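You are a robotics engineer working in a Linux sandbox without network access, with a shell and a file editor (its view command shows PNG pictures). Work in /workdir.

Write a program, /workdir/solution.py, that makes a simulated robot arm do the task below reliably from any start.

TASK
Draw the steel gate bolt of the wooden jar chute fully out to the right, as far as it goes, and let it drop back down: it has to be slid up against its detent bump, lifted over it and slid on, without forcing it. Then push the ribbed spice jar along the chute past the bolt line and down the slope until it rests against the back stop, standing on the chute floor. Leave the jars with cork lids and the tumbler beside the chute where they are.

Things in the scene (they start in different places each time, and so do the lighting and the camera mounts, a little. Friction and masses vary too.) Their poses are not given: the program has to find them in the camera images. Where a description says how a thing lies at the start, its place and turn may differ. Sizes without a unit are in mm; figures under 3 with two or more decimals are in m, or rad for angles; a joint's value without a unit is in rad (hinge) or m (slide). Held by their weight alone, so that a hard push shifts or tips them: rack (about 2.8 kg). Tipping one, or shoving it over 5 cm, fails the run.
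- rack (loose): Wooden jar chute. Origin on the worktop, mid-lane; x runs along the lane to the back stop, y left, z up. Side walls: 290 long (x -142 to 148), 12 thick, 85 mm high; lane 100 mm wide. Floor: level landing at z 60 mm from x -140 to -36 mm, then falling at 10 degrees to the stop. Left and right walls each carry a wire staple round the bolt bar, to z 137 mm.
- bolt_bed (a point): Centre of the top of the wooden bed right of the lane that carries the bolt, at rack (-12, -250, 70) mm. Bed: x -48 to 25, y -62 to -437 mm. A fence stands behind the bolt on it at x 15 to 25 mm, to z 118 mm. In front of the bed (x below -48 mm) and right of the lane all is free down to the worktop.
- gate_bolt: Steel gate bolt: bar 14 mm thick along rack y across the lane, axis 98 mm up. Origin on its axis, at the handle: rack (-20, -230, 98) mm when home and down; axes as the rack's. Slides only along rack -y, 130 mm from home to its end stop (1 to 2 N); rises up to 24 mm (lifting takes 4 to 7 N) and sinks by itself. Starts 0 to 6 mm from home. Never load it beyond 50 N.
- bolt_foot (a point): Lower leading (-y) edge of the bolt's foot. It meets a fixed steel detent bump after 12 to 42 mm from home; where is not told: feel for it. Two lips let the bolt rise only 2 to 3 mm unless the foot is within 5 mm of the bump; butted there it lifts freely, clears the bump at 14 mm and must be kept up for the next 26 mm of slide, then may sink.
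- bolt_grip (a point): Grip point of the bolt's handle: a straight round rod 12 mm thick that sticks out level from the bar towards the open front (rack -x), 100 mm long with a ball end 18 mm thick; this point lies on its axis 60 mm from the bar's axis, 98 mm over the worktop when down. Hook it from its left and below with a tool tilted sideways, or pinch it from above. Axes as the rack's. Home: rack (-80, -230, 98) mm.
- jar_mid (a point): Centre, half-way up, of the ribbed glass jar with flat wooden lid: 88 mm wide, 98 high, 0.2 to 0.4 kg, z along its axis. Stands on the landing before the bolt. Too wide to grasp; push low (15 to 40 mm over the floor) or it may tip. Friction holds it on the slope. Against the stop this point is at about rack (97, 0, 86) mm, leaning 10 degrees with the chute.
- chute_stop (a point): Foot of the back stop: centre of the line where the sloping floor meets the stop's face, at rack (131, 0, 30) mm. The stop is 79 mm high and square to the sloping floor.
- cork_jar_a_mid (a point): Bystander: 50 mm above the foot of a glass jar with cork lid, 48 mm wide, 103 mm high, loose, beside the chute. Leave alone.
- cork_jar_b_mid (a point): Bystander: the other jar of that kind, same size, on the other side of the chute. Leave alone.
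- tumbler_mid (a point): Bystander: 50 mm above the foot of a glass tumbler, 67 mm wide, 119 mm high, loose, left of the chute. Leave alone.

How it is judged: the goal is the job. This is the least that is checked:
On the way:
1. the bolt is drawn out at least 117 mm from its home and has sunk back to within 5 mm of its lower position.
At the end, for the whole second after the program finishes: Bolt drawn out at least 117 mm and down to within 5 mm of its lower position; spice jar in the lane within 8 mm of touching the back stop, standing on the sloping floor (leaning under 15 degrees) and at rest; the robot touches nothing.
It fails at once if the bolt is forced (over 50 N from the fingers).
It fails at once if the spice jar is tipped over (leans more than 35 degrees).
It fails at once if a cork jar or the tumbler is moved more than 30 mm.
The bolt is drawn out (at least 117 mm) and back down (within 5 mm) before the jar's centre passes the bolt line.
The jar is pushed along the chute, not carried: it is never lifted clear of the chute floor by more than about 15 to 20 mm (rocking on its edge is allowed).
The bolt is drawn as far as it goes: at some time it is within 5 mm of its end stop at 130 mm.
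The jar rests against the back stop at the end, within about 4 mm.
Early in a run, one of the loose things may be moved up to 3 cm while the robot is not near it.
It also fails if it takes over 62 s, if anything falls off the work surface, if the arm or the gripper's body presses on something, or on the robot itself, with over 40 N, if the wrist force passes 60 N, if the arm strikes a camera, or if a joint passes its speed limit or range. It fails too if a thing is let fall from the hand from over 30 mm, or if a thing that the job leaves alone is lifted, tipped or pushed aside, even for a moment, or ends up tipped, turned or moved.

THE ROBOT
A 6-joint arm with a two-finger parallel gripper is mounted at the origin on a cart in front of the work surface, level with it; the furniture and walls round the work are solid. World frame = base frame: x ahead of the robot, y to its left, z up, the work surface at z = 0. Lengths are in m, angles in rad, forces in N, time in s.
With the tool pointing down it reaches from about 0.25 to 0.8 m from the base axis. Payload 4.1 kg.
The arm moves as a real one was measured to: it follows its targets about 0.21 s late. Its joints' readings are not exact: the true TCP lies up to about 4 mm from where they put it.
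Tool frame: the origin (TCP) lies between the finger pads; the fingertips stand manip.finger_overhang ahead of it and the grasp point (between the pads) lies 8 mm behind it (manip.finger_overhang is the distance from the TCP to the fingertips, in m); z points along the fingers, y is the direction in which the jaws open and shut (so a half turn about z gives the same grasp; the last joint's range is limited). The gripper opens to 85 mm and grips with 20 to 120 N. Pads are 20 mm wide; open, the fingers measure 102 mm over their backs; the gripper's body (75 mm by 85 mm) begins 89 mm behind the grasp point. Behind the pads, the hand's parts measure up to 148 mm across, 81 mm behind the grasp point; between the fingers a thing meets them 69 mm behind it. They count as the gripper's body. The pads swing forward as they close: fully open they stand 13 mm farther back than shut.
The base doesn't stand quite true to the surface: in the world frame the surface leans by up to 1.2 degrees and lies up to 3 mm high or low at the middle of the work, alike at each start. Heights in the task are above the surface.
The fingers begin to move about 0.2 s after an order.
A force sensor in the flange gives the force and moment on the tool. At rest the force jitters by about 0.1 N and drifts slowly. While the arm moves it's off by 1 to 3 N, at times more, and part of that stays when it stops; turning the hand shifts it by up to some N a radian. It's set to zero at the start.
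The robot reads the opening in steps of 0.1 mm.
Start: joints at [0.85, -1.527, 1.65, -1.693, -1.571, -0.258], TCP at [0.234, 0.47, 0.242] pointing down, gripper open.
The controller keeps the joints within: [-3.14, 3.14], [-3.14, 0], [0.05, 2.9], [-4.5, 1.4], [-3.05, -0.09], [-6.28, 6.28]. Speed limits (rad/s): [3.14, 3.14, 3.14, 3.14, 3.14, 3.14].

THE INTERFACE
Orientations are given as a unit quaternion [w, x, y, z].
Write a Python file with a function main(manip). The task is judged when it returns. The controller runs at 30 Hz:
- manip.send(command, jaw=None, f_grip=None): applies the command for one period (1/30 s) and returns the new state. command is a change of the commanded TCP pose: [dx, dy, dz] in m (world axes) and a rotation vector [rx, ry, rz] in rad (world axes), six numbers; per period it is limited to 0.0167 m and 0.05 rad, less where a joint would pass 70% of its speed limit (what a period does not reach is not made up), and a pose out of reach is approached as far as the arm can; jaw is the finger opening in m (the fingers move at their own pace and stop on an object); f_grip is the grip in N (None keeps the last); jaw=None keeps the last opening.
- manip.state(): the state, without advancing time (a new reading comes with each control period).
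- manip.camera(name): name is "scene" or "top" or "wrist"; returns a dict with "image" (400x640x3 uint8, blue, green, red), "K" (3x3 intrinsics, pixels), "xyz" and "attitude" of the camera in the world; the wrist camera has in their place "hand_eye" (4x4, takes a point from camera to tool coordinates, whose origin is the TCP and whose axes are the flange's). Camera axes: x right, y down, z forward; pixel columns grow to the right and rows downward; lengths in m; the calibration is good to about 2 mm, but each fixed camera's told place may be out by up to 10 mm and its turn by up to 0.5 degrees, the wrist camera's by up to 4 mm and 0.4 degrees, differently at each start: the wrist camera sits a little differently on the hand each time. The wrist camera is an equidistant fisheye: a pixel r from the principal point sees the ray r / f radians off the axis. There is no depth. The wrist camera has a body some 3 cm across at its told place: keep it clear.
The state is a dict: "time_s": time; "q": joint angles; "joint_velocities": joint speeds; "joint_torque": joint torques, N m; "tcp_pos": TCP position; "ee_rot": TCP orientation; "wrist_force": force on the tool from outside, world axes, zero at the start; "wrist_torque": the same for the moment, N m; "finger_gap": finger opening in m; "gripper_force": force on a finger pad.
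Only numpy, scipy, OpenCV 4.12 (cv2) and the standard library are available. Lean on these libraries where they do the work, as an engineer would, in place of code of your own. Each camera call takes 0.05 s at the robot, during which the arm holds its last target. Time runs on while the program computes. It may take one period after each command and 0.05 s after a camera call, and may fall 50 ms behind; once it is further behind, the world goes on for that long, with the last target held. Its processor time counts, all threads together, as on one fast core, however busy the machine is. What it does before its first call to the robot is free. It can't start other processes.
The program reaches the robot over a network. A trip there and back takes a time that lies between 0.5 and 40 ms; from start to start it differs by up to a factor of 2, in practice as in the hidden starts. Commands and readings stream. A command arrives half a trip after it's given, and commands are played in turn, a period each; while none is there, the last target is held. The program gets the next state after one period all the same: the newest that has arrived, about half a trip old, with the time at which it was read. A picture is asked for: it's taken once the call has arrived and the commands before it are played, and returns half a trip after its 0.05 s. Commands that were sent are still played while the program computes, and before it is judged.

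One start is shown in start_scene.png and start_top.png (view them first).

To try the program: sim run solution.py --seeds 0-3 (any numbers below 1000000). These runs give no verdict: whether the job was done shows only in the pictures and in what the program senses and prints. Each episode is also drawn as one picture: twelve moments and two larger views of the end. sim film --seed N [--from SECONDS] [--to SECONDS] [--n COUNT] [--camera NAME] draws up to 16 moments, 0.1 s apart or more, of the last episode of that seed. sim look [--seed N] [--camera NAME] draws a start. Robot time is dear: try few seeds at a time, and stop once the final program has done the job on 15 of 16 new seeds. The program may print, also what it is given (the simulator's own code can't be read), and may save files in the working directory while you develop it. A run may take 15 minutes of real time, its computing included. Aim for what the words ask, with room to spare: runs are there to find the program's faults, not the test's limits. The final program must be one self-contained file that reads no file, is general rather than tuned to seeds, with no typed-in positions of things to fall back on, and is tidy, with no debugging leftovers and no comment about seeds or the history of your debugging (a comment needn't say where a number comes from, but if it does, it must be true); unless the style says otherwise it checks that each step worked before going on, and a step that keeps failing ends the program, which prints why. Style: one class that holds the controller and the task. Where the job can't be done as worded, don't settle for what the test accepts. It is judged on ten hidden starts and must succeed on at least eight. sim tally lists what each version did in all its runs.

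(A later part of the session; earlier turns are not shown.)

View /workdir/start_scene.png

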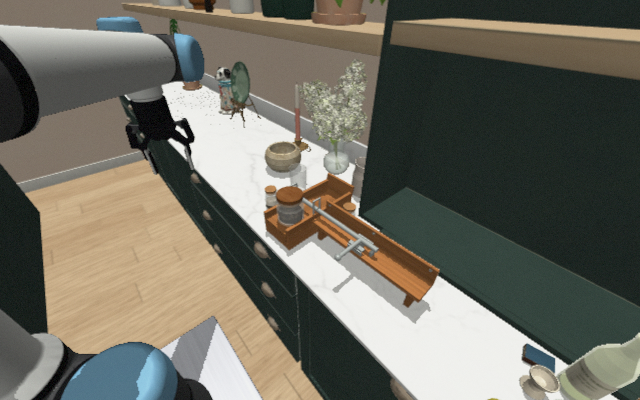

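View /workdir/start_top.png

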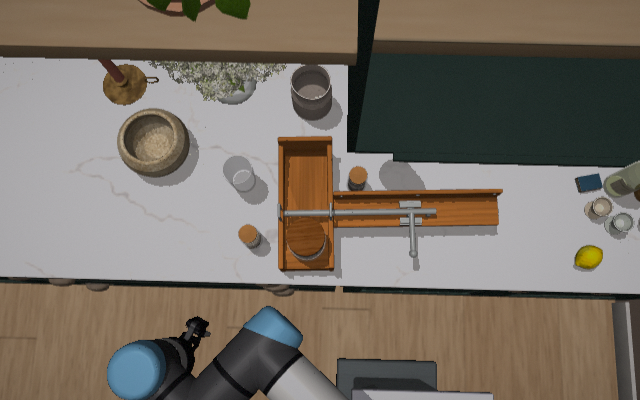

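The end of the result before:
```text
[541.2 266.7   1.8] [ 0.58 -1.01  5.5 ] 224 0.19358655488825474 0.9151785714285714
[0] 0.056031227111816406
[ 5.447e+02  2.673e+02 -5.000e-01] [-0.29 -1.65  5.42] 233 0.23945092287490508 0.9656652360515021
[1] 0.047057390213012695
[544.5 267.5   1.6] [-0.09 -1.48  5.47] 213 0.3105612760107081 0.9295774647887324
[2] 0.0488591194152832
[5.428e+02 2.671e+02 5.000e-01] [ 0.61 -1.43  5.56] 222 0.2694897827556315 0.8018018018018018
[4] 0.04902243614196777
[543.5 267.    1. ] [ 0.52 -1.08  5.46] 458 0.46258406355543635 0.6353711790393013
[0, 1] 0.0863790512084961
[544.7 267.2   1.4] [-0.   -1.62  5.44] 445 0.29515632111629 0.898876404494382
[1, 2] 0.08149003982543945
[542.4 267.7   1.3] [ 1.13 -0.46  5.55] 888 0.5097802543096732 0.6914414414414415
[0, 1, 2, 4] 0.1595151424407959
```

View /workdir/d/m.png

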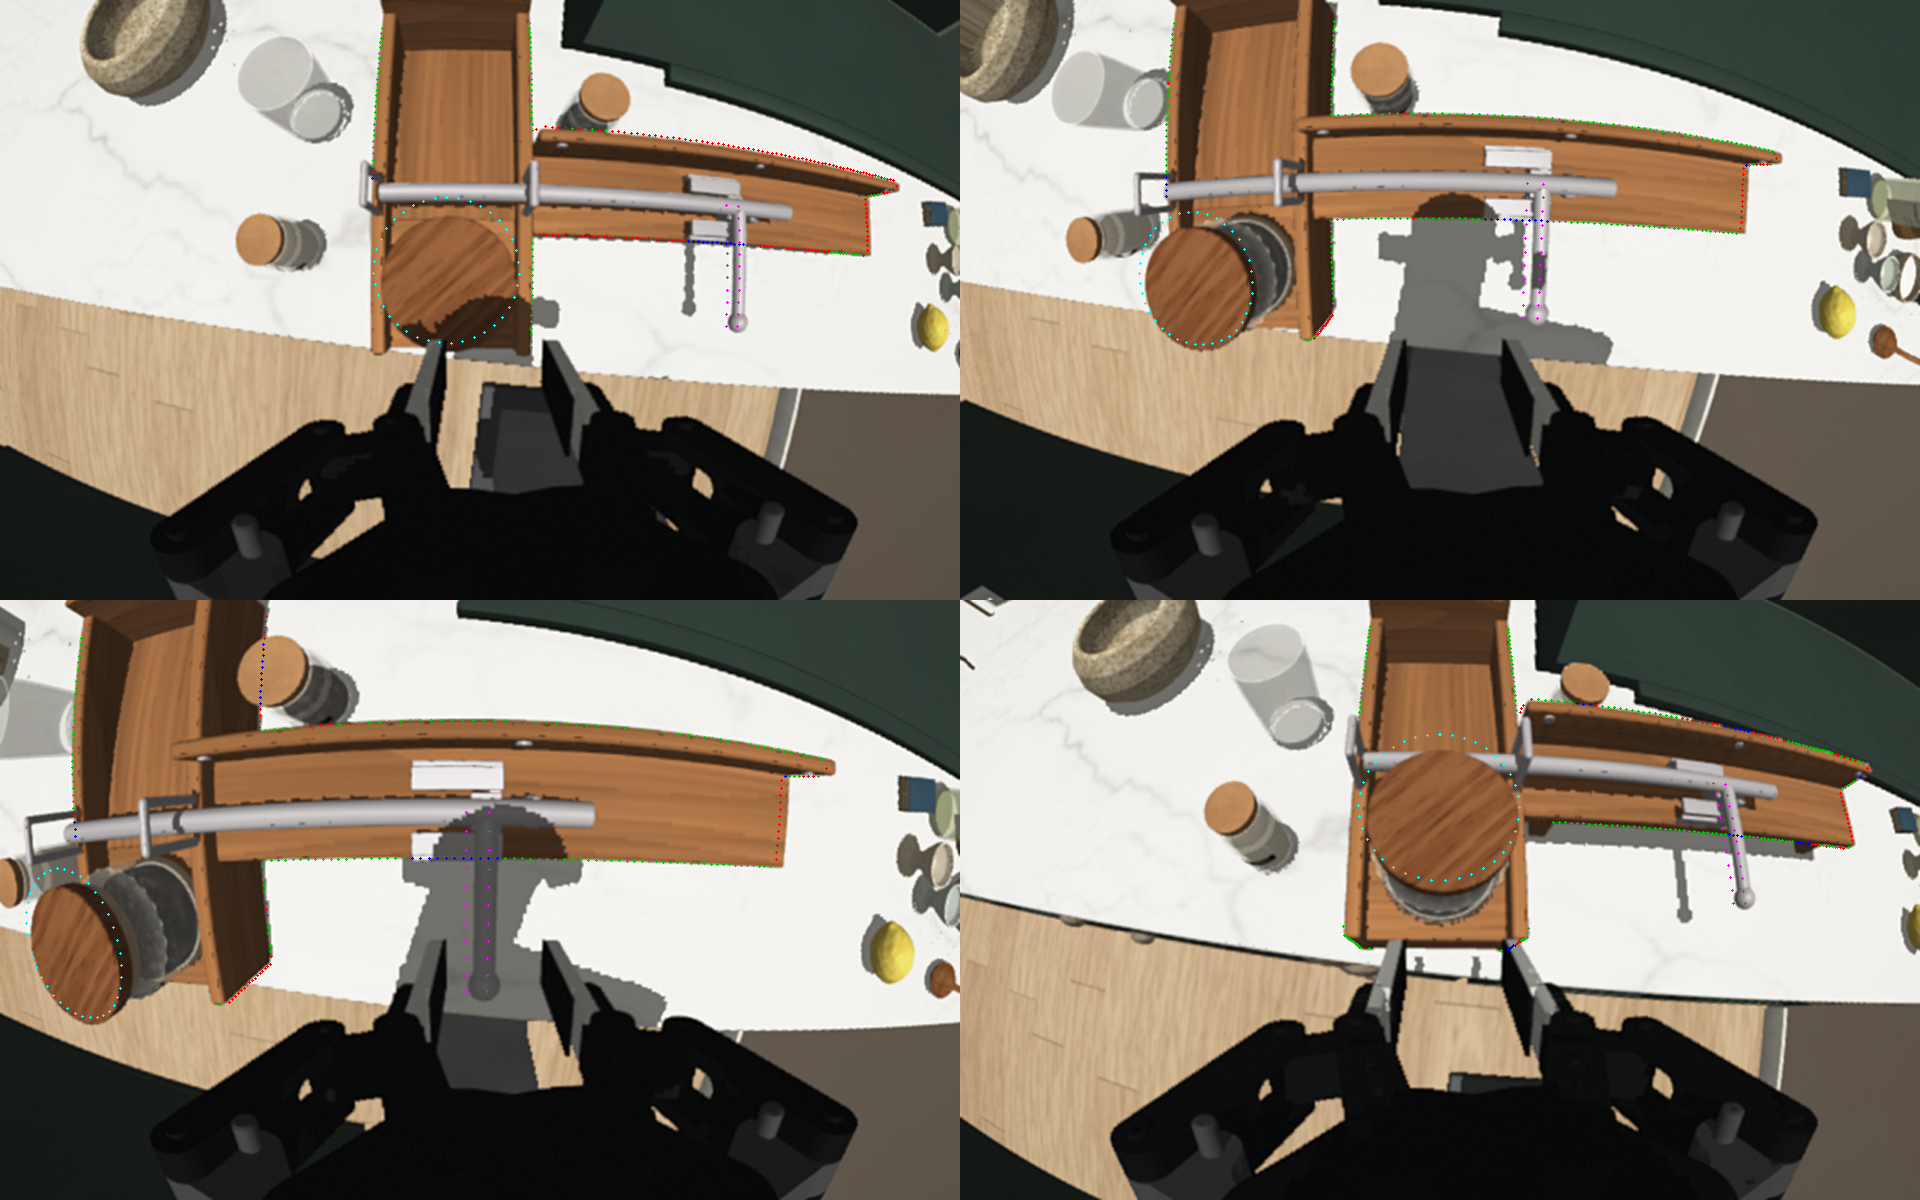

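```bash
cd /workdir; cat > solution.py <<'E'
"""Draw the gate bolt of the jar chute, then push the spice jar down to the back stop.

The top camera finds the rack roughly and the wrist camera fits its outline. All motion is
then planned in the rack's frame; the bump and both stops are felt with the force sensor.
"""
from collections import deque

import cv2
import numpy as np
from scipy.optimize import least_squares
from scipy.spatial.transform import Rotation

DT = 1 / 30
X, Y, Z = np.eye(3)

# The rack in its own frame, as boxes (low corner, high corner).
BOARDS = 1e-3 * np.array([
    [[-142, 50, 0], [148, 62, 85]],       # left wall
    [[-142, -62, 0], [148, -50, 85]],     # right wall
    [[-48, -437, 58], [25, -62, 70]],     # bed
    [[15, -437, 70], [25, -62, 118]],     # fence
])
OCCLUDERS = 1e-3 * np.array([
    [[-140, -50, 0], [140, 50, 60]],      # floor
    [[-145, -52, 60], [-25, 52, 160]],    # room for the jar on the landing
    [[130, -64, 0], [165, 64, 115]],      # back stop
])

# The bolt; travel is counted from home.
HANDLE_HOME = np.array([-0.080, -0.230, 0.098])
HANDLE_THICKNESS = 0.012
BUMP_NEAREST, BUMP_FARTHEST = 0.012, 0.042
BOLT_TRAVEL = 0.130
BOLT_LIFT = 0.019           # clears the bump at 14 mm, tops out at 24 mm
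BOLT_CARRY = 0.036          # has to stay up for 26 mm

# The chute and the jar.
LANDING_Z, CREST_X, STOP_X = 0.060, -0.036, 0.131
SLOPE = np.radians(10)
JAR_RADIUS, JAR_HEIGHT, LID_RADIUS = 0.044, 0.098, 0.042
PUSH_HEIGHT = 0.024
PUSH_TILT = np.radians(30)
PUSH_GAP = 0.020

POSE_MARGIN = 0.009         # allowance for camera and joint errors together
GRIP_FORCE = 20


class ChuteTask:
    """Perception, motion and the steps of the job. A step that fails raises RuntimeError."""

    def __init__(self, manip):
        self.edge_points, self.edge_axes = self.sample_edges(BOARDS)
        self.manip = manip
        self.state = manip.state()
        self.target_pos = np.array(self.state["tcp_pos"])
        self.target_rot = self.rotation(self.state["ee_rot"])
        self.jaw = 0.040
        self.forces = deque([self.state["wrist_force"]], maxlen=30)
        self.force_zero = np.zeros(3)
        self.rack_pos = self.rack_rot = None

    # ---------------------------------------------------------------- geometry

    @staticmethod
    def rotation(quat):
        return Rotation.from_quat(np.roll(quat, -1))

    @staticmethod
    def sample_edges(boxes, pitch=0.005):
        """Points along all edges of the boxes, and the direction of the edge at each."""
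        points, axes = [], []
        for box in boxes:
            for k, axis in enumerate((X, Y, Z)):
                spans = list(box.T)
                spans[k] = np.arange(box[0, k] + pitch, box[1, k] - pitch / 2, pitch)
                points.append(np.stack(np.meshgrid(*spans), -1).reshape(-1, 3))
                axes.append(np.tile(axis, (len(points[-1]), 1)))
        return np.concatenate(points), np.concatenate(axes)

    @staticmethod
    def rays_hit(eye, points, boxes):
        """Whether the line from the eye through each point meets any of the boxes."""
        t = (boxes[None] - eye) / (points - eye)[:, None, None, :]
        return (t.min(2).max(-1) < t.max(2).min(-1)).any(1)

    @staticmethod
    def unit(vectors):
        return vectors / np.linalg.norm(vectors, axis=-1, keepdims=True)

    def to_world(self, points):
        return points @ self.rack_rot.as_matrix().T + self.rack_pos

    def to_rack(self, points):
        return (points - self.rack_pos) @ self.rack_rot.as_matrix()

    # ---------------------------------------------------------------- vision

    @staticmethod
    def is_wood(image):
        hsv = cv2.cvtColor(image, cv2.COLOR_BGR2HSV)
        return cv2.inRange(hsv, (4, 120, 25), (20, 255, 255)) > 0

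    def find_rack(self):
        """Match the rack's plan against the wood that the top camera sees."""
        cell = 0.005
        camera = self.manip.camera("top")
        xs, ys = np.arange(0.1, 1.0, cell), np.arange(-0.8, 0.9, cell)
        plane = np.stack(np.broadcast_arrays(xs, ys[:, None], BOARDS[0, 1, 2]), -1)
        rays = (plane - camera["xyz"]) @ self.rotation(camera["attitude"]).as_matrix() @ camera["K"].T
        pixels = (rays[..., :2] / rays[..., 2:]).astype(np.float32)
        wood = cv2.remap(self.is_wood(camera["image"]).astype(np.float32), pixels, None, cv2.INTER_LINEAR)

        half = 96
        plan = np.zeros((2 * half + 1, 2 * half + 1), np.float32)
        for box in np.concatenate([BOARDS, OCCLUDERS[:1]]):
            low, high = (np.round(box[:, :2] / cell).astype(int) + half).tolist()
            cv2.rectangle(plan, low, high, 1, cv2.FILLED)
        rim = cv2.dilate(plan, np.ones((7, 7))) - plan
        kernel = plan / plan.sum() - rim / rim.sum()

        matches = []
        for yaw in range(-40, 41, 2):
            turned = cv2.warpAffine(kernel, cv2.getRotationMatrix2D((half, half), -yaw, 1), plan.shape)
            _, score, _, place = cv2.minMaxLoc(cv2.filter2D(wood, -1, turned, borderType=cv2.BORDER_CONSTANT))
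            matches.append((score, place, yaw))
        score, (column, row), yaw = max(matches)
        if score < 0.4:
            raise RuntimeError("the top camera does not show the rack")
        self.rack_pos = np.array([xs[column], ys[row], 0])
        self.rack_rot = Rotation.from_euler("z", yaw, degrees=True)

    def wrist_view(self):
        """A wrist picture taken at rest, with the camera's pose in the world."""
        self.hold(0.4)
        view = self.manip.camera("wrist")
        tool = self.rotation(self.state["ee_rot"]).as_matrix()
        return dict(view, eye=self.state["tcp_pos"] + tool @ view["hand_eye"][:3, 3],
                    axes=tool @ view["hand_eye"][:3, :3])

    def colours(self, view, points):
        """The colours that a wrist view shows at a 2-D array of rack points."""
        rays = (self.to_world(points) - view["eye"]) @ view["axes"]
        radius = np.linalg.norm(rays[..., :2], axis=-1, keepdims=True) + 1e-12
        angles = rays[..., :2] / radius * np.arctan2(radius, rays[..., 2:])
        pixels = angles * np.diag(view["K"])[:2] + view["K"][:2, 2]
        return cv2.remap(view["image"], pixels.astype(np.float32), None, cv2.INTER_LINEAR)

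    def match_outline(self, view, reach):
        """Search across the expected outline for the edge of the wood.

        Returns the model's points and edge directions, and the world points found for them.
        """
        eye, points = self.to_rack(view["eye"]), self.edge_points
        outward = self.unit(np.cross(points - eye, self.edge_axes))
        outward[self.rays_hit(eye, points + 3e-4 * outward, BOARDS)] *= -1
        free = ~(self.rays_hit(eye, points + 3e-4 * outward, BOARDS)
                 | self.rays_hit(eye, points + 3e-3 * outward, np.concatenate([BOARDS, OCCLUDERS])))
        points, axes, outward = points[free], self.edge_axes[free], outward[free]

        offsets = np.arange(-reach - 0.003, reach + 0.003, 0.0005)
        strips = self.colours(view, points[:, None] + outward[:, None] * offsets[:, None])
        wood, strips = self.is_wood(strips), strips.astype(float)
        leaves_wood = wood[:, :-10] & ~wood[:, 10:] & (strips[:, 10:].max(2) > 60)
        contrast = np.linalg.norm(strips[:, 7:-3] - strips[:, 3:-7], axis=2) * leaves_wood
        found = contrast.max(1) > 15
        near_peak = abs(np.arange(contrast.shape[1]) - contrast.argmax(1)[:, None]) <= 3
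        weights = (contrast ** 2 * near_peak)[found]
        shift = weights @ offsets[5:-5] / weights.sum(1)
        return points[found], axes[found], self.to_world(points[found] + outward[found] * shift[:, None])

    def outline_errors(self, pose, eye, points, axes, seen):
        """Distances of the sight lines from the model's edges, and a weak pull towards level."""
        turn = Rotation.from_rotvec(pose[3:])
        normals = self.unit(np.cross(seen - eye, turn.apply(axes)))
        return np.r_[((turn.apply(points) + pose[:3] - seen) * normals).sum(1), 0.1 * pose[3:5]]

    def fit_rack(self, view, reaches):
        """Refine the rack's pose on a wrist view, narrowing the search in stages."""
        for reach in reaches:
            match = self.match_outline(view, reach)
            if len(match[0]) < 80:
                raise RuntimeError("the wrist camera shows too little of the rack")
            fit = least_squares(self.outline_errors, np.r_[self.rack_pos, self.rack_rot.as_rotvec()],
                                args=(view["eye"], *match), f_scale=reach / 6,
                                loss="soft_l1" if reach > 0.01 else "cauchy")
            self.rack_pos, self.rack_rot = fit.x[:3], Rotation.from_rotvec(fit.x[3:])
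        level = abs(fit.x[2]) < 0.015 and np.linalg.norm(fit.x[3:5]) < np.radians(4)
        if not level or np.mean(abs(fit.fun) < 0.0015) < 0.7:
            raise RuntimeError("the rack's outline does not fit the wrist picture")

    def find_jar(self, view, stations):
        """The station (see floor_frame) and y at which the rim of the jar's lid stands out best."""
        angles = np.linspace(0, 2 * np.pi, 48, endpoint=False)
        circle = np.outer(np.cos(angles), X) + np.outer(np.sin(angles), Y)
        sides = np.arange(-0.008, 0.0081, 0.002)
        rims = np.array([circle * (LID_RADIUS + d) + JAR_HEIGHT * Z for d in (-0.002, 0.002)])
        lids = np.array([foot + rims @ axes.T for foot, axes in map(self.floor_frame, stations)])
        points = lids[:, None] + sides[:, None, None, None] * Y
        colours = self.colours(view, points.reshape(len(stations), -1, 3)).reshape(points.shape)
        shades = np.log(colours + 10.0)
        scores = np.minimum(np.linalg.norm(shades[:, :, 0] - shades[:, :, 1], axis=-1), 0.6).mean(-1)
        row, column = np.unravel_index(scores.argmax(), scores.shape)
        if scores.max() < 0.25:
            raise RuntimeError("the jar's lid is not to be seen in the lane")
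        return stations[row], sides[column]

    # ---------------------------------------------------------------- motion, in the rack's frame

    @property
    def tcp(self):
        return self.to_rack(self.state["tcp_pos"])

    @property
    def target(self):
        return self.to_rack(self.target_pos)

    def force(self, samples=2):
        mean = np.mean(list(self.forces)[-samples:], axis=0)
        return self.rack_rot.inv().apply(mean - self.force_zero)

    def tare(self):
        self.force_zero = np.mean(list(self.forces)[-4:], axis=0)

    def step(self, shift=(0, 0, 0), turn=(0, 0, 0)):
        """One control period: a shift in rack axes and a turn in world axes."""
        shift = self.rack_rot.apply(shift)
        self.target_pos = self.target_pos + shift
        self.target_rot = Rotation.from_rotvec(turn) * self.target_rot
        self.state = self.manip.send(np.r_[shift, turn], jaw=self.jaw, f_grip=GRIP_FORCE)
        self.forces.append(self.state["wrist_force"])

    def hold(self, seconds):
        for _ in range(round(seconds / DT)):
            self.step()

    def halt(self):
        """Take back the part of the target that the lagging arm has not reached yet."""
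        back = self.tcp - self.target
        count = int(np.linalg.norm(back) / 0.008) + 1
        for _ in range(count):
            self.step(back / count)

    def move(self, goal, speed=0.2, tilt=None, limit=15):
        """Move smoothly in a line; tilt swings the fingers from straight down towards the back stop.

        Halts and returns False if the force against the motion passes the limit.
        """
        shift, turn = goal - self.target, np.zeros(3)
        if tilt is not None:
            attitude = self.rack_rot * Rotation.from_euler("xy", [np.pi, -tilt])
            turn = (attitude * self.target_rot.inv()).as_rotvec()
        seconds = max(np.linalg.norm(shift) / speed, np.linalg.norm(turn) / 0.6, 0.2)
        phases = np.linspace(0, np.pi, round(seconds / DT) + 1)
        for share in np.diff(-np.cos(phases) / 2):
            self.step(shift * share, turn * share)
            if -self.force() @ shift > limit * np.linalg.norm(shift):
                self.halt()
                return False
        return True

    def travel(self, goal, speed=0.2, tilt=None):
        """A move during which nothing should be touched."""
        if not self.move(np.array(goal), speed, tilt):
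            raise RuntimeError("the hand met an obstacle")

    def feel(self, direction, distance, speed, rise):
        """Creep along a direction until the resistance climbs by rise; False if it never does."""
        resistance = []
        for _ in range(round(distance / (speed * DT))):
            self.step(direction * speed * DT)
            resistance.append(-self.force() @ direction)
            if resistance[-1] - max(np.median(resistance[-45:]), 1) > rise:
                self.halt()
                self.hold(0.3)
                return True
        return False

    # ---------------------------------------------------------------- the bolt

    def bolt_travel(self):
        return HANDLE_HOME[1] - self.tcp[1]

    def locate_rack(self):
        self.find_rack()
        self.travel([-0.10, -0.16, 0.25], tilt=0)
        self.fit_rack(self.wrist_view(), (0.045, 0.03, 0.02, 0.012, 0.006, 0.004))
        self.travel(HANDLE_HOME + 0.07 * Z, speed=0.12, tilt=0)
        self.fit_rack(self.wrist_view(), (0.035, 0.02, 0.012, 0.006, 0.004))

    def grip_handle(self):
        """Pinch the handle in the middle of the bolt's free play, so that it slides to the pads' centre."""
        grip = HANDLE_HOME - BUMP_NEAREST / 2 * Y - 0.005 * Z
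        self.travel(grip + 0.05 * Z, speed=0.08, tilt=0)
        self.travel(grip, speed=0.06)
        self.hold(0.3)
        self.tare()
        for self.jaw in np.linspace(0.030, 0.008, 36):
            self.step()
        self.jaw = 0.0
        self.hold(0.5)
        if abs(self.state["finger_gap"] - HANDLE_THICKNESS) > 0.004:
            raise RuntimeError("the handle is not between the fingers")

    def pass_bump(self):
        if not self.feel(-Y, BUMP_FARTHEST + POSE_MARGIN - self.bolt_travel(), 0.007, 3.5):
            raise RuntimeError("the bump was not felt")
        print(f"bump felt at {1e3 * self.bolt_travel():.0f} mm")
        butted = self.target + 0.0015 * Y
        self.move(butted)
        if not self.move(butted + BOLT_LIFT * Z, 0.015, limit=14):
            raise RuntimeError("the bolt does not lift")
        self.hold(0.2)
        if not self.move(butted + BOLT_LIFT * Z - BOLT_CARRY * Y, 0.02, limit=8):
            raise RuntimeError("the lifted bolt does not pass the bump")
        if not self.move(butted - BOLT_CARRY * Y, 0.02, limit=8):
            raise RuntimeError("the bolt does not sink behind the bump")

    def draw_to_stop(self):
        self.move(self.target - (BOLT_TRAVEL - POSE_MARGIN - self.bolt_travel()) * Y, 0.03, limit=9)
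        if not self.feel(-Y, 2.5 * POSE_MARGIN, 0.007, 3.5):
            raise RuntimeError("the bolt's end stop was not felt")
        print(f"end stop felt at {1e3 * self.bolt_travel():.0f} mm")
        self.move(self.target + 0.0007 * Y)

    def release_handle(self):
        self.jaw = 0.040
        self.hold(0.7)
        self.travel(self.target + 0.11 * Z, speed=0.12)

    # ---------------------------------------------------------------- the jar

    @staticmethod
    def floor_frame(station):
        """The mid-lane floor point that lies station past the crest, and the floor's axes there."""
        axes = Rotation.from_euler("y", SLOPE if station > 0 else 0).as_matrix()
        return np.array([CREST_X, 0, LANDING_Z]) + station * axes[:, 0], axes

    def push_pose(self, station):
        """The TCP that puts the fingertips' leading corners at pushing height over a station."""
        foot, axes = self.floor_frame(station)
        corner = Rotation.from_euler("xy", [np.pi, -PUSH_TILT]).apply([0.010, 0, self.manip.finger_overhang])
        return foot + PUSH_HEIGHT * axes[:, 2] - corner

    def push_jar(self):
        self.jaw = PUSH_GAP
        self.travel([-0.18, 0, 0.21], tilt=PUSH_TILT)
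        view = self.wrist_view()
        self.fit_rack(view, (0.02, 0.012, 0.006, 0.004))
        station, side = self.find_jar(view, np.arange(-0.10, 0.0, 0.001))
        print(f"jar at x {1e3 * (station + CREST_X):.0f} y {1e3 * side:.0f} mm")
        self.travel(self.push_pose(station - JAR_RADIUS - 0.025), speed=0.1, tilt=PUSH_TILT)
        self.hold(0.3)
        self.tare()
        end = (STOP_X - CREST_X) / np.cos(SLOPE) - 2 * JAR_RADIUS
        for station in (0, end - POSE_MARGIN):
            if not self.move(self.push_pose(station), 0.03, limit=9):
                raise RuntimeError("the jar is stuck")
        downhill = self.floor_frame(end)[1][:, 0]
        if not self.feel(downhill, 3 * POSE_MARGIN, 0.007, 3.5):
            raise RuntimeError("the back stop was not felt")
        print(f"back stop felt {1e3 * (self.tcp - self.push_pose(end)) @ downhill:+.0f} mm from where expected")
        self.travel(self.target - 0.02 * downhill, speed=0.03)
        self.travel([0.0, 0, 0.21], speed=0.12, tilt=np.radians(15))
        station, side = self.find_jar(self.wrist_view(), np.arange(0.06, 0.15, 0.001))
        print(f"jar seen {1e3 * (station - end - JAR_RADIUS):.0f} mm y {1e3 * side:.0f}")

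    def run(self):
        try:
            for stage in (self.locate_rack, self.grip_handle, self.pass_bump, self.draw_to_stop,
                          self.release_handle, self.push_jar):
                stage()
        except RuntimeError as error:
            print(f"stopped: {error}")


def main(manip):
    ChuteTask(manip).run()
E
cat > tail.txt <<'E'

import pickle
class Dev(ChuteTask):
    log=[]; views=[]
    def step(self,*a,**k):
        super().step(*a,**k); s=self.state
        if self.rack_rot is not None: self.log.append(np.r_[s['time_s'],self.tcp,self.target,self.force(1),s['finger_gap'],s['gripper_force'],s['wrist_torque']])
    def wrist_view(self):
        v=super().wrist_view(); self.views.append([v,self.rack_pos,self.rack_rot.as_rotvec()]); return v
    def fit_rack(self,v,*a):
        try: super().fit_rack(v,*a)
        finally:
            m=self.match_outline(v,.004); e=self.outline_errors(np.r_[self.rack_pos,self.rack_rot.as_rotvec()],v['eye'],*m)
            print('  fit t=%.1f'%self.state['time_s'],np.round(self.rack_pos*1e3,1).tolist(),np.round(self.rack_rot.as_rotvec(degrees=True),2).tolist(),len(e),round(np.mean(abs(e)<.0015),2))
            self.views[-1][1:]=[self.rack_pos,self.rack_rot.as_rotvec()]
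def main(manip):
    d=Dev(manip); top=manip.camera('top'); sc=manip.camera('scene')
    try: d.run()
    finally:
        n='d/r%d.pkl'%int(top['xyz'][0]*1e6); print(n)
        pickle.dump(dict(log=np.array(d.log),views=d.views,top=top,scene=sc,top1=manip.camera('top'),scene1=manip.camera('scene')),open(n,'wb'))
E
cat > plot.py <<'E'
import pickle,sys,numpy as np,cv2,glob,os
fs=sys.argv[1:] or [max(glob.glob('d/r*.pkl'),key=os.path.getmtime)]
rows=[]
for f in fs:
    L=pickle.load(open(f,'rb'))['log']; T=L[-1,0]
    for cols,lo,hi,g in ([((1,2,3),-.4,.25,.05)] if len(fs)<3 else [])+[((7,8,9),-16,16,4)]:
        H=320;im=np.full((H,1700,3),255,np.uint8)
        for v in np.arange(lo,hi,g):
            y=int((hi-v)/(hi-lo)*H);cv2.line(im,(0,y),(1700,y),(220,)*3);cv2.putText(im,'%.2f'%v,(0,y),0,.4,(0,0,0))
        for t in range(0,int(T),2):
            x=int(t/T*1700);cv2.line(im,(x,0),(x,H),(220,)*3);cv2.putText(im,str(t),(x,10),0,.4,(0,0,0))
        for c,k in zip(cols,((0,0,255),(0,160,0),(255,0,0))):
            cv2.polylines(im,[np.c_[L[:,0]/T*1700,(hi-L[:,c])/(hi-lo)*H].astype(np.int32)],False,k,1,cv2.LINE_AA)
        cv2.putText(im,f,(50,30),0,.5,(0,0,0));rows.append(im)
cv2.imwrite('d/plot.png',np.vstack(rows))
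E
cat solution.py tail.txt > dev.py; sim run dev.py --seeds 3; python3 plot.py
```

View /workdir/d/plot.png

```text
seed 3: ran (37.0 s, 0.19 s of it while the program computed)
  peaks (forces smoothed over 0.04 s; joint_speed as a share of its limit): {'wrist_N': 10.04, 'joint_speed': 0.33}
  printed:
      fit t=3.0 [544.6, 267.5, -0.8] [-0.35, -1.61, 5.42] 234 0.98
      fit t=4.3 [543.6, 268.4, 1.0] [0.23, -1.07, 5.49] 216 0.92
    bump felt at 18 mm
    end stop felt at 133 mm
      fit t=23.0 [542.7, 267.2, 0.0] [0.7, -1.3, 5.5] 228 0.86
    jar at x -86 y -4 mm
    back stop felt +2 mm from where expected
    jar seen 0 mm y 0
    d/r310837.pkl
seed 3 drawn, picture: /workdir/pics/film_4_3.png
1 run
```

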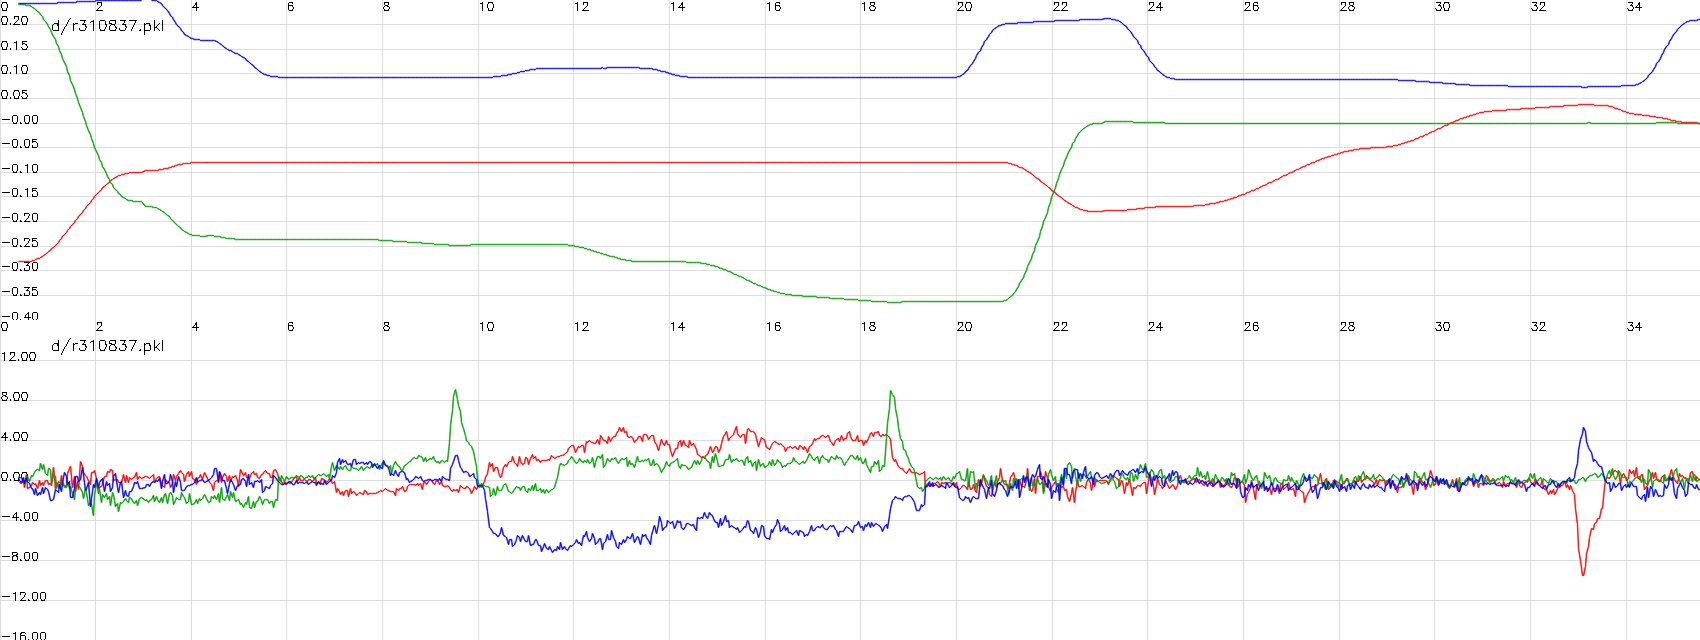

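View /workdir/pics/film_4_3.png

```bash
cd /workdir; python3 -c "
import pickle,numpy as np,cv2
np.set_printoptions(suppress=True,precision=2,linewidth=150)
o=pickle.load(open('d/r310837.pkl','rb'));L=o['log'];L[:,1:7]*=1e3;L[:,10]*=1e3
for a,b in((6.8,7.5),(9.3,10.4),(18.4,19.5),(32.8,33.7)): print(L[(L[:,0]>a)&(L[:,0]<b)][::2,:12])
I=[v[0]['image'] for v in o['views']]
cv2.imwrite('d/m.png',np.vstack([np.hstack(I[2:4]),np.hstack([o['top1']['image'],o['scene1']['image']])]))
"; sim film --seed 3 --from 25 --to 35 --n 9 --camera scene
```

View /workdir/d/m.png

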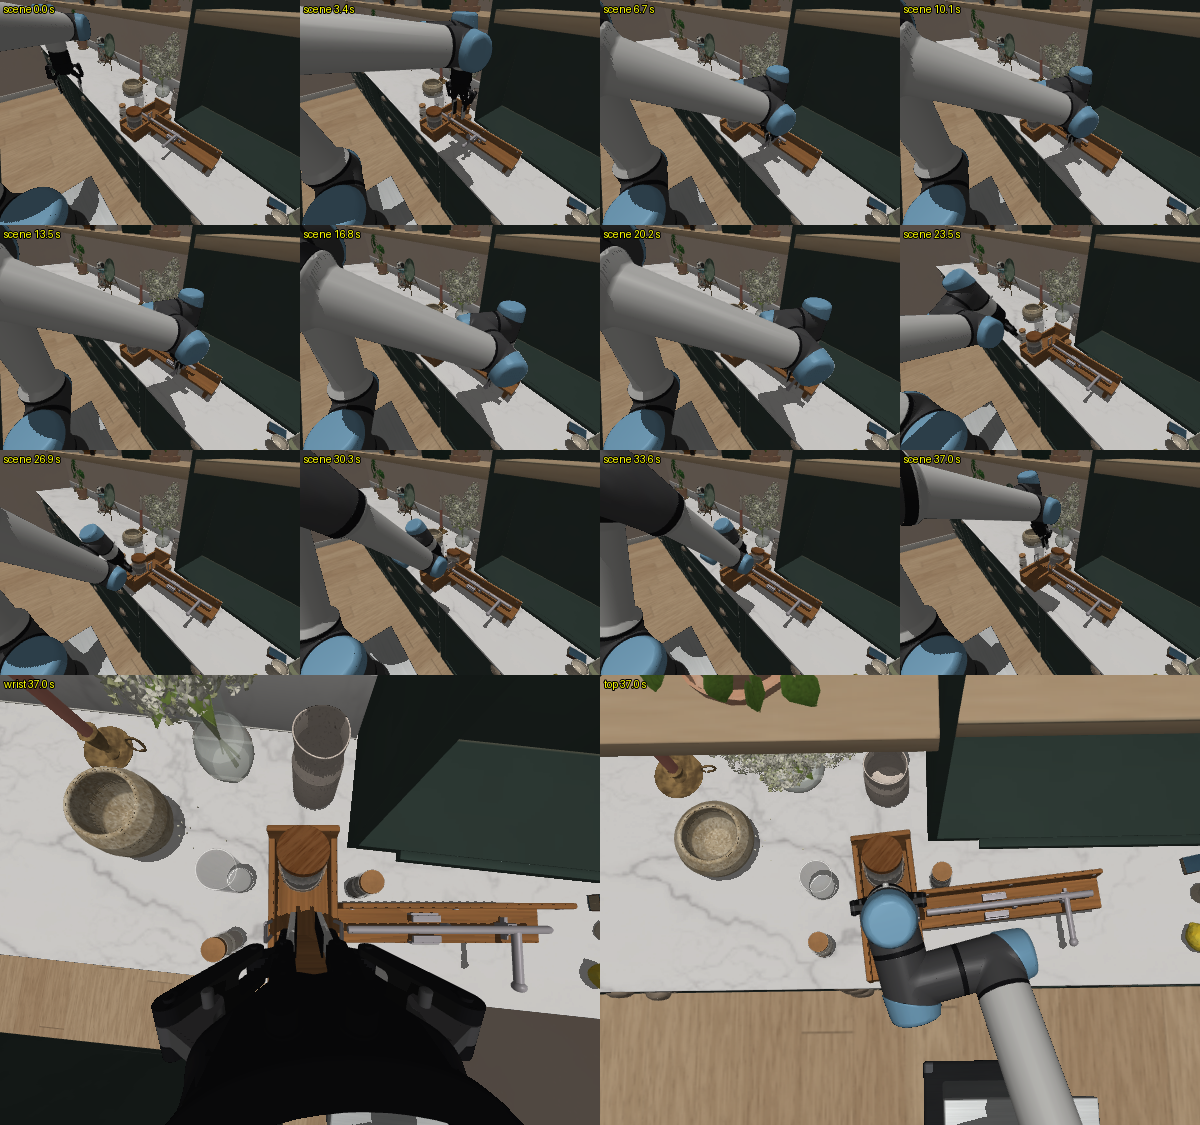

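```text
[[   6.83  -80.   -236.     93.    -80.   -236.     93.     -0.2     0.36   -0.45   15.04    0.  ]
 [   6.89  -80.   -236.     93.01  -80.   -236.     93.      0.14    0.11   -0.17   13.66    0.  ]
 [   6.96  -80.   -235.9    93.    -80.   -236.     93.     -0.3     1.72    0.46   12.42    0.66]
 [   7.03  -80.   -235.88   93.01  -80.   -236.     93.     -1.24    1.42    0.76   11.32    6.99]
 [   7.09  -79.98 -235.9    93.07  -80.   -236.     93.     -1.12    1.      2.2    10.35   19.54]
 [   7.16  -79.99 -235.9    93.07  -80.   -236.     93.     -1.19    1.05    2.09   10.35   19.52]
 [   7.22  -79.99 -235.9    93.07  -80.   -236.     93.     -1.03    1.45    1.91   10.35   19.52]
 [   7.29  -79.99 -235.9    93.07  -80.   -236.     93.     -1.65    0.94    1.56   10.35   19.52]
 [   7.36  -79.99 -235.9    93.07  -80.   -236.     93.     -1.39    1.33    1.31   10.35   19.52]
 [   7.42  -79.99 -235.9    93.07  -80.   -236.     93.     -1.36    1.11    2.1    10.35   19.52]
 [   7.49  -79.99 -235.9    93.07  -80.   -236.     93.     -1.37    0.93    1.79   10.35   19.52]]
[[   9.32  -79.92 -247.29   93.06  -80.   -248.83   93.     -0.68    1.95    0.07   10.35   19.46]
 [   9.39  -79.92 -247.72   93.05  -80.   -249.3    93.     -0.73    3.78   -0.06   10.35   19.53]
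 [   9.46  -79.92 -247.87   93.04  -80.   -249.77   93.     -1.15    6.91    1.58   10.35   19.65]
 [   9.53  -79.91 -247.97   93.03  -79.92 -247.87   93.04   -1.02    9.03    2.42   10.35   19.75]
 [   9.59  -79.91 -247.82   93.03  -79.92 -247.87   93.04   -1.24    7.41    1.99   10.35   19.66]
 [   9.66  -79.9  -247.75   93.05  -79.92 -247.87   93.04   -0.67    5.77    1.13   10.35   19.61]
 [   9.72  -79.9  -247.7    93.05  -79.92 -247.87   93.04   -0.87    4.41    0.87   10.35   19.58]
 [   9.79  -79.9  -247.66   93.06  -79.92 -247.87   93.04   -0.78    3.8     0.63   10.35   19.56]
 [   9.86  -79.9  -247.64   93.05  -79.92 -247.49   93.04   -1.31    3.33    0.4    10.35   19.56]
 [   9.93  -79.9  -247.6    93.06  -79.92 -246.74   93.04   -0.65    2.36    0.21   10.35   19.54]
 [   9.99  -79.9  -247.5    93.07  -79.92 -246.37   93.04   -0.74    0.1    -0.64   10.35   19.5 ]
 [  10.06  -79.89 -247.3    93.08  -79.92 -246.37   93.17   -0.79   -0.39   -0.56   10.35   19.49]
 [  10.12  -79.91 -246.99   93.09  -79.92 -246.37   93.55   -0.19   -0.52   -1.05   10.35   19.46]
 [  10.19  -79.92 -246.76   93.15  -79.92 -246.37   94.18    0.62   -0.64   -3.13   10.35   19.43]
 [  10.26  -79.97 -246.58   93.29  -79.92 -246.37   95.04    1.33   -1.6    -4.89   10.35   19.43]
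 [  10.32  -79.97 -246.5    93.69  -79.92 -246.37   96.1     0.89   -0.86   -5.39   10.35   19.43]
 [  10.39  -79.97 -246.47   94.33  -79.92 -246.37   97.34    1.27   -0.7    -5.64   10.35   19.43]]
[[  18.43  -79.71 -362.83   92.91  -79.92 -364.52   93.04    4.37    1.09   -4.88   10.35   19.52]
 [  18.49  -79.71 -363.29   92.91  -79.92 -364.98   93.04    4.43    1.34   -4.63   10.35   19.54]
 [  18.56  -79.71 -363.45   92.83  -79.92 -365.45   93.04    4.45    5.63   -4.86   10.35   19.59]
 [  18.62  -79.71 -363.59   92.79  -79.72 -363.52   92.8     4.02    8.96   -2.85   10.35   19.77]
 [  18.69  -79.77 -363.67   92.74  -79.72 -363.52   92.8     1.86    8.29   -1.81   10.35   19.87]
 [  18.76  -79.74 -363.53   92.74  -79.72 -363.52   92.8     1.54    6.15   -1.87   10.35   19.85]
 [  18.82  -79.73 -363.45   92.73  -79.72 -363.52   92.8     1.2     4.1    -1.86   10.35   19.84]
 [  18.89  -79.72 -363.41   92.73  -79.72 -363.52   92.8     0.96    3.05   -1.78   10.35   19.84]
 [  18.96  -79.72 -363.38   92.73  -79.72 -363.47   92.8     0.66    2.58   -1.69   10.35   19.84]
 [  19.02  -79.71 -363.35   92.73  -79.72 -363.17   92.8     1.12    1.75   -1.55   10.35   19.84]
 [  19.09  -79.71 -363.32   92.73  -79.72 -362.86   92.8     0.76    1.18   -2.08   10.35   19.82]
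 [  19.16  -79.71 -363.26   92.74  -79.72 -362.82   92.8     0.8    -0.14   -3.04   10.35   19.79]
 [  19.23  -79.71 -363.18   92.75  -79.72 -362.82   92.8     0.5    -0.88   -3.06   10.35   19.77]
 [  19.29  -79.71 -363.08   92.75  -79.72 -362.82   92.8     0.63   -1.11   -2.68   10.35   19.77]
 [  19.36  -79.74 -362.96   92.71  -79.72 -362.82   92.8    -0.79   -0.12   -0.62   13.8     0.  ]
 [  19.43  -79.73 -362.88   92.78  -79.72 -362.82   92.8    -0.64    0.21   -0.17   23.74    0.  ]
 [  19.49  -79.73 -362.85   92.8   -79.72 -362.82   92.8    -0.67    0.06   -0.21   33.67    0.  ]]
[[32.81 35.55  0.   73.76 36.97 -0.   73.53 -0.92 -0.12  0.29 20.01  0.03]
 [32.88 36.    0.   73.67 37.43 -0.   73.45 -1.04 -0.01 -0.02 20.01  0.3 ]
 [32.94 36.39  0.02 73.52 37.89 -0.   73.37 -2.83 -0.35  0.92 20.01  1.24]
 [33.01 36.75  0.05 73.39 38.35 -0.   73.29 -6.89  0.08  3.   20.01  2.98]
 [33.08 37.06  0.1  73.27 36.75  0.05 73.39 -9.52  0.28  4.66 20.01  4.61]
 [33.14 37.01  0.14 73.26 36.75  0.05 73.39 -8.63 -0.19  4.87 20.01  4.06]
 [33.21 36.86  0.16 73.29 36.75  0.05 73.39 -6.64  0.25  3.22 20.01  3.02]
 [33.27 36.76  0.15 73.33 36.75  0.05 73.39 -4.89  0.44  2.78 20.01  2.38]
 [33.34 36.7   0.14 73.34 36.75  0.05 73.39 -4.38  0.61  2.07 20.01  2.05]
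 [33.41 36.65  0.13 73.33 36.27  0.05 73.48 -3.86  0.29  1.61 20.01  1.86]
 [33.48 36.56  0.13 73.36 34.87  0.05 73.72 -2.81  0.63  1.31 20.01  1.47]
 [33.54 36.21  0.11 73.45 32.69  0.05 74.11 -0.77  0.29  0.2  20.01  0.48]
 [33.61 35.35  0.06 73.62 29.94  0.05 74.59  0.27  0.51 -0.38 20.01  0.  ]
 [33.67 33.81  0.03 73.84 26.9   0.05 75.13  0.31  0.6  -1.14 20.01  0.  ]]
picture: /workdir/pics/part_0_3.png
```

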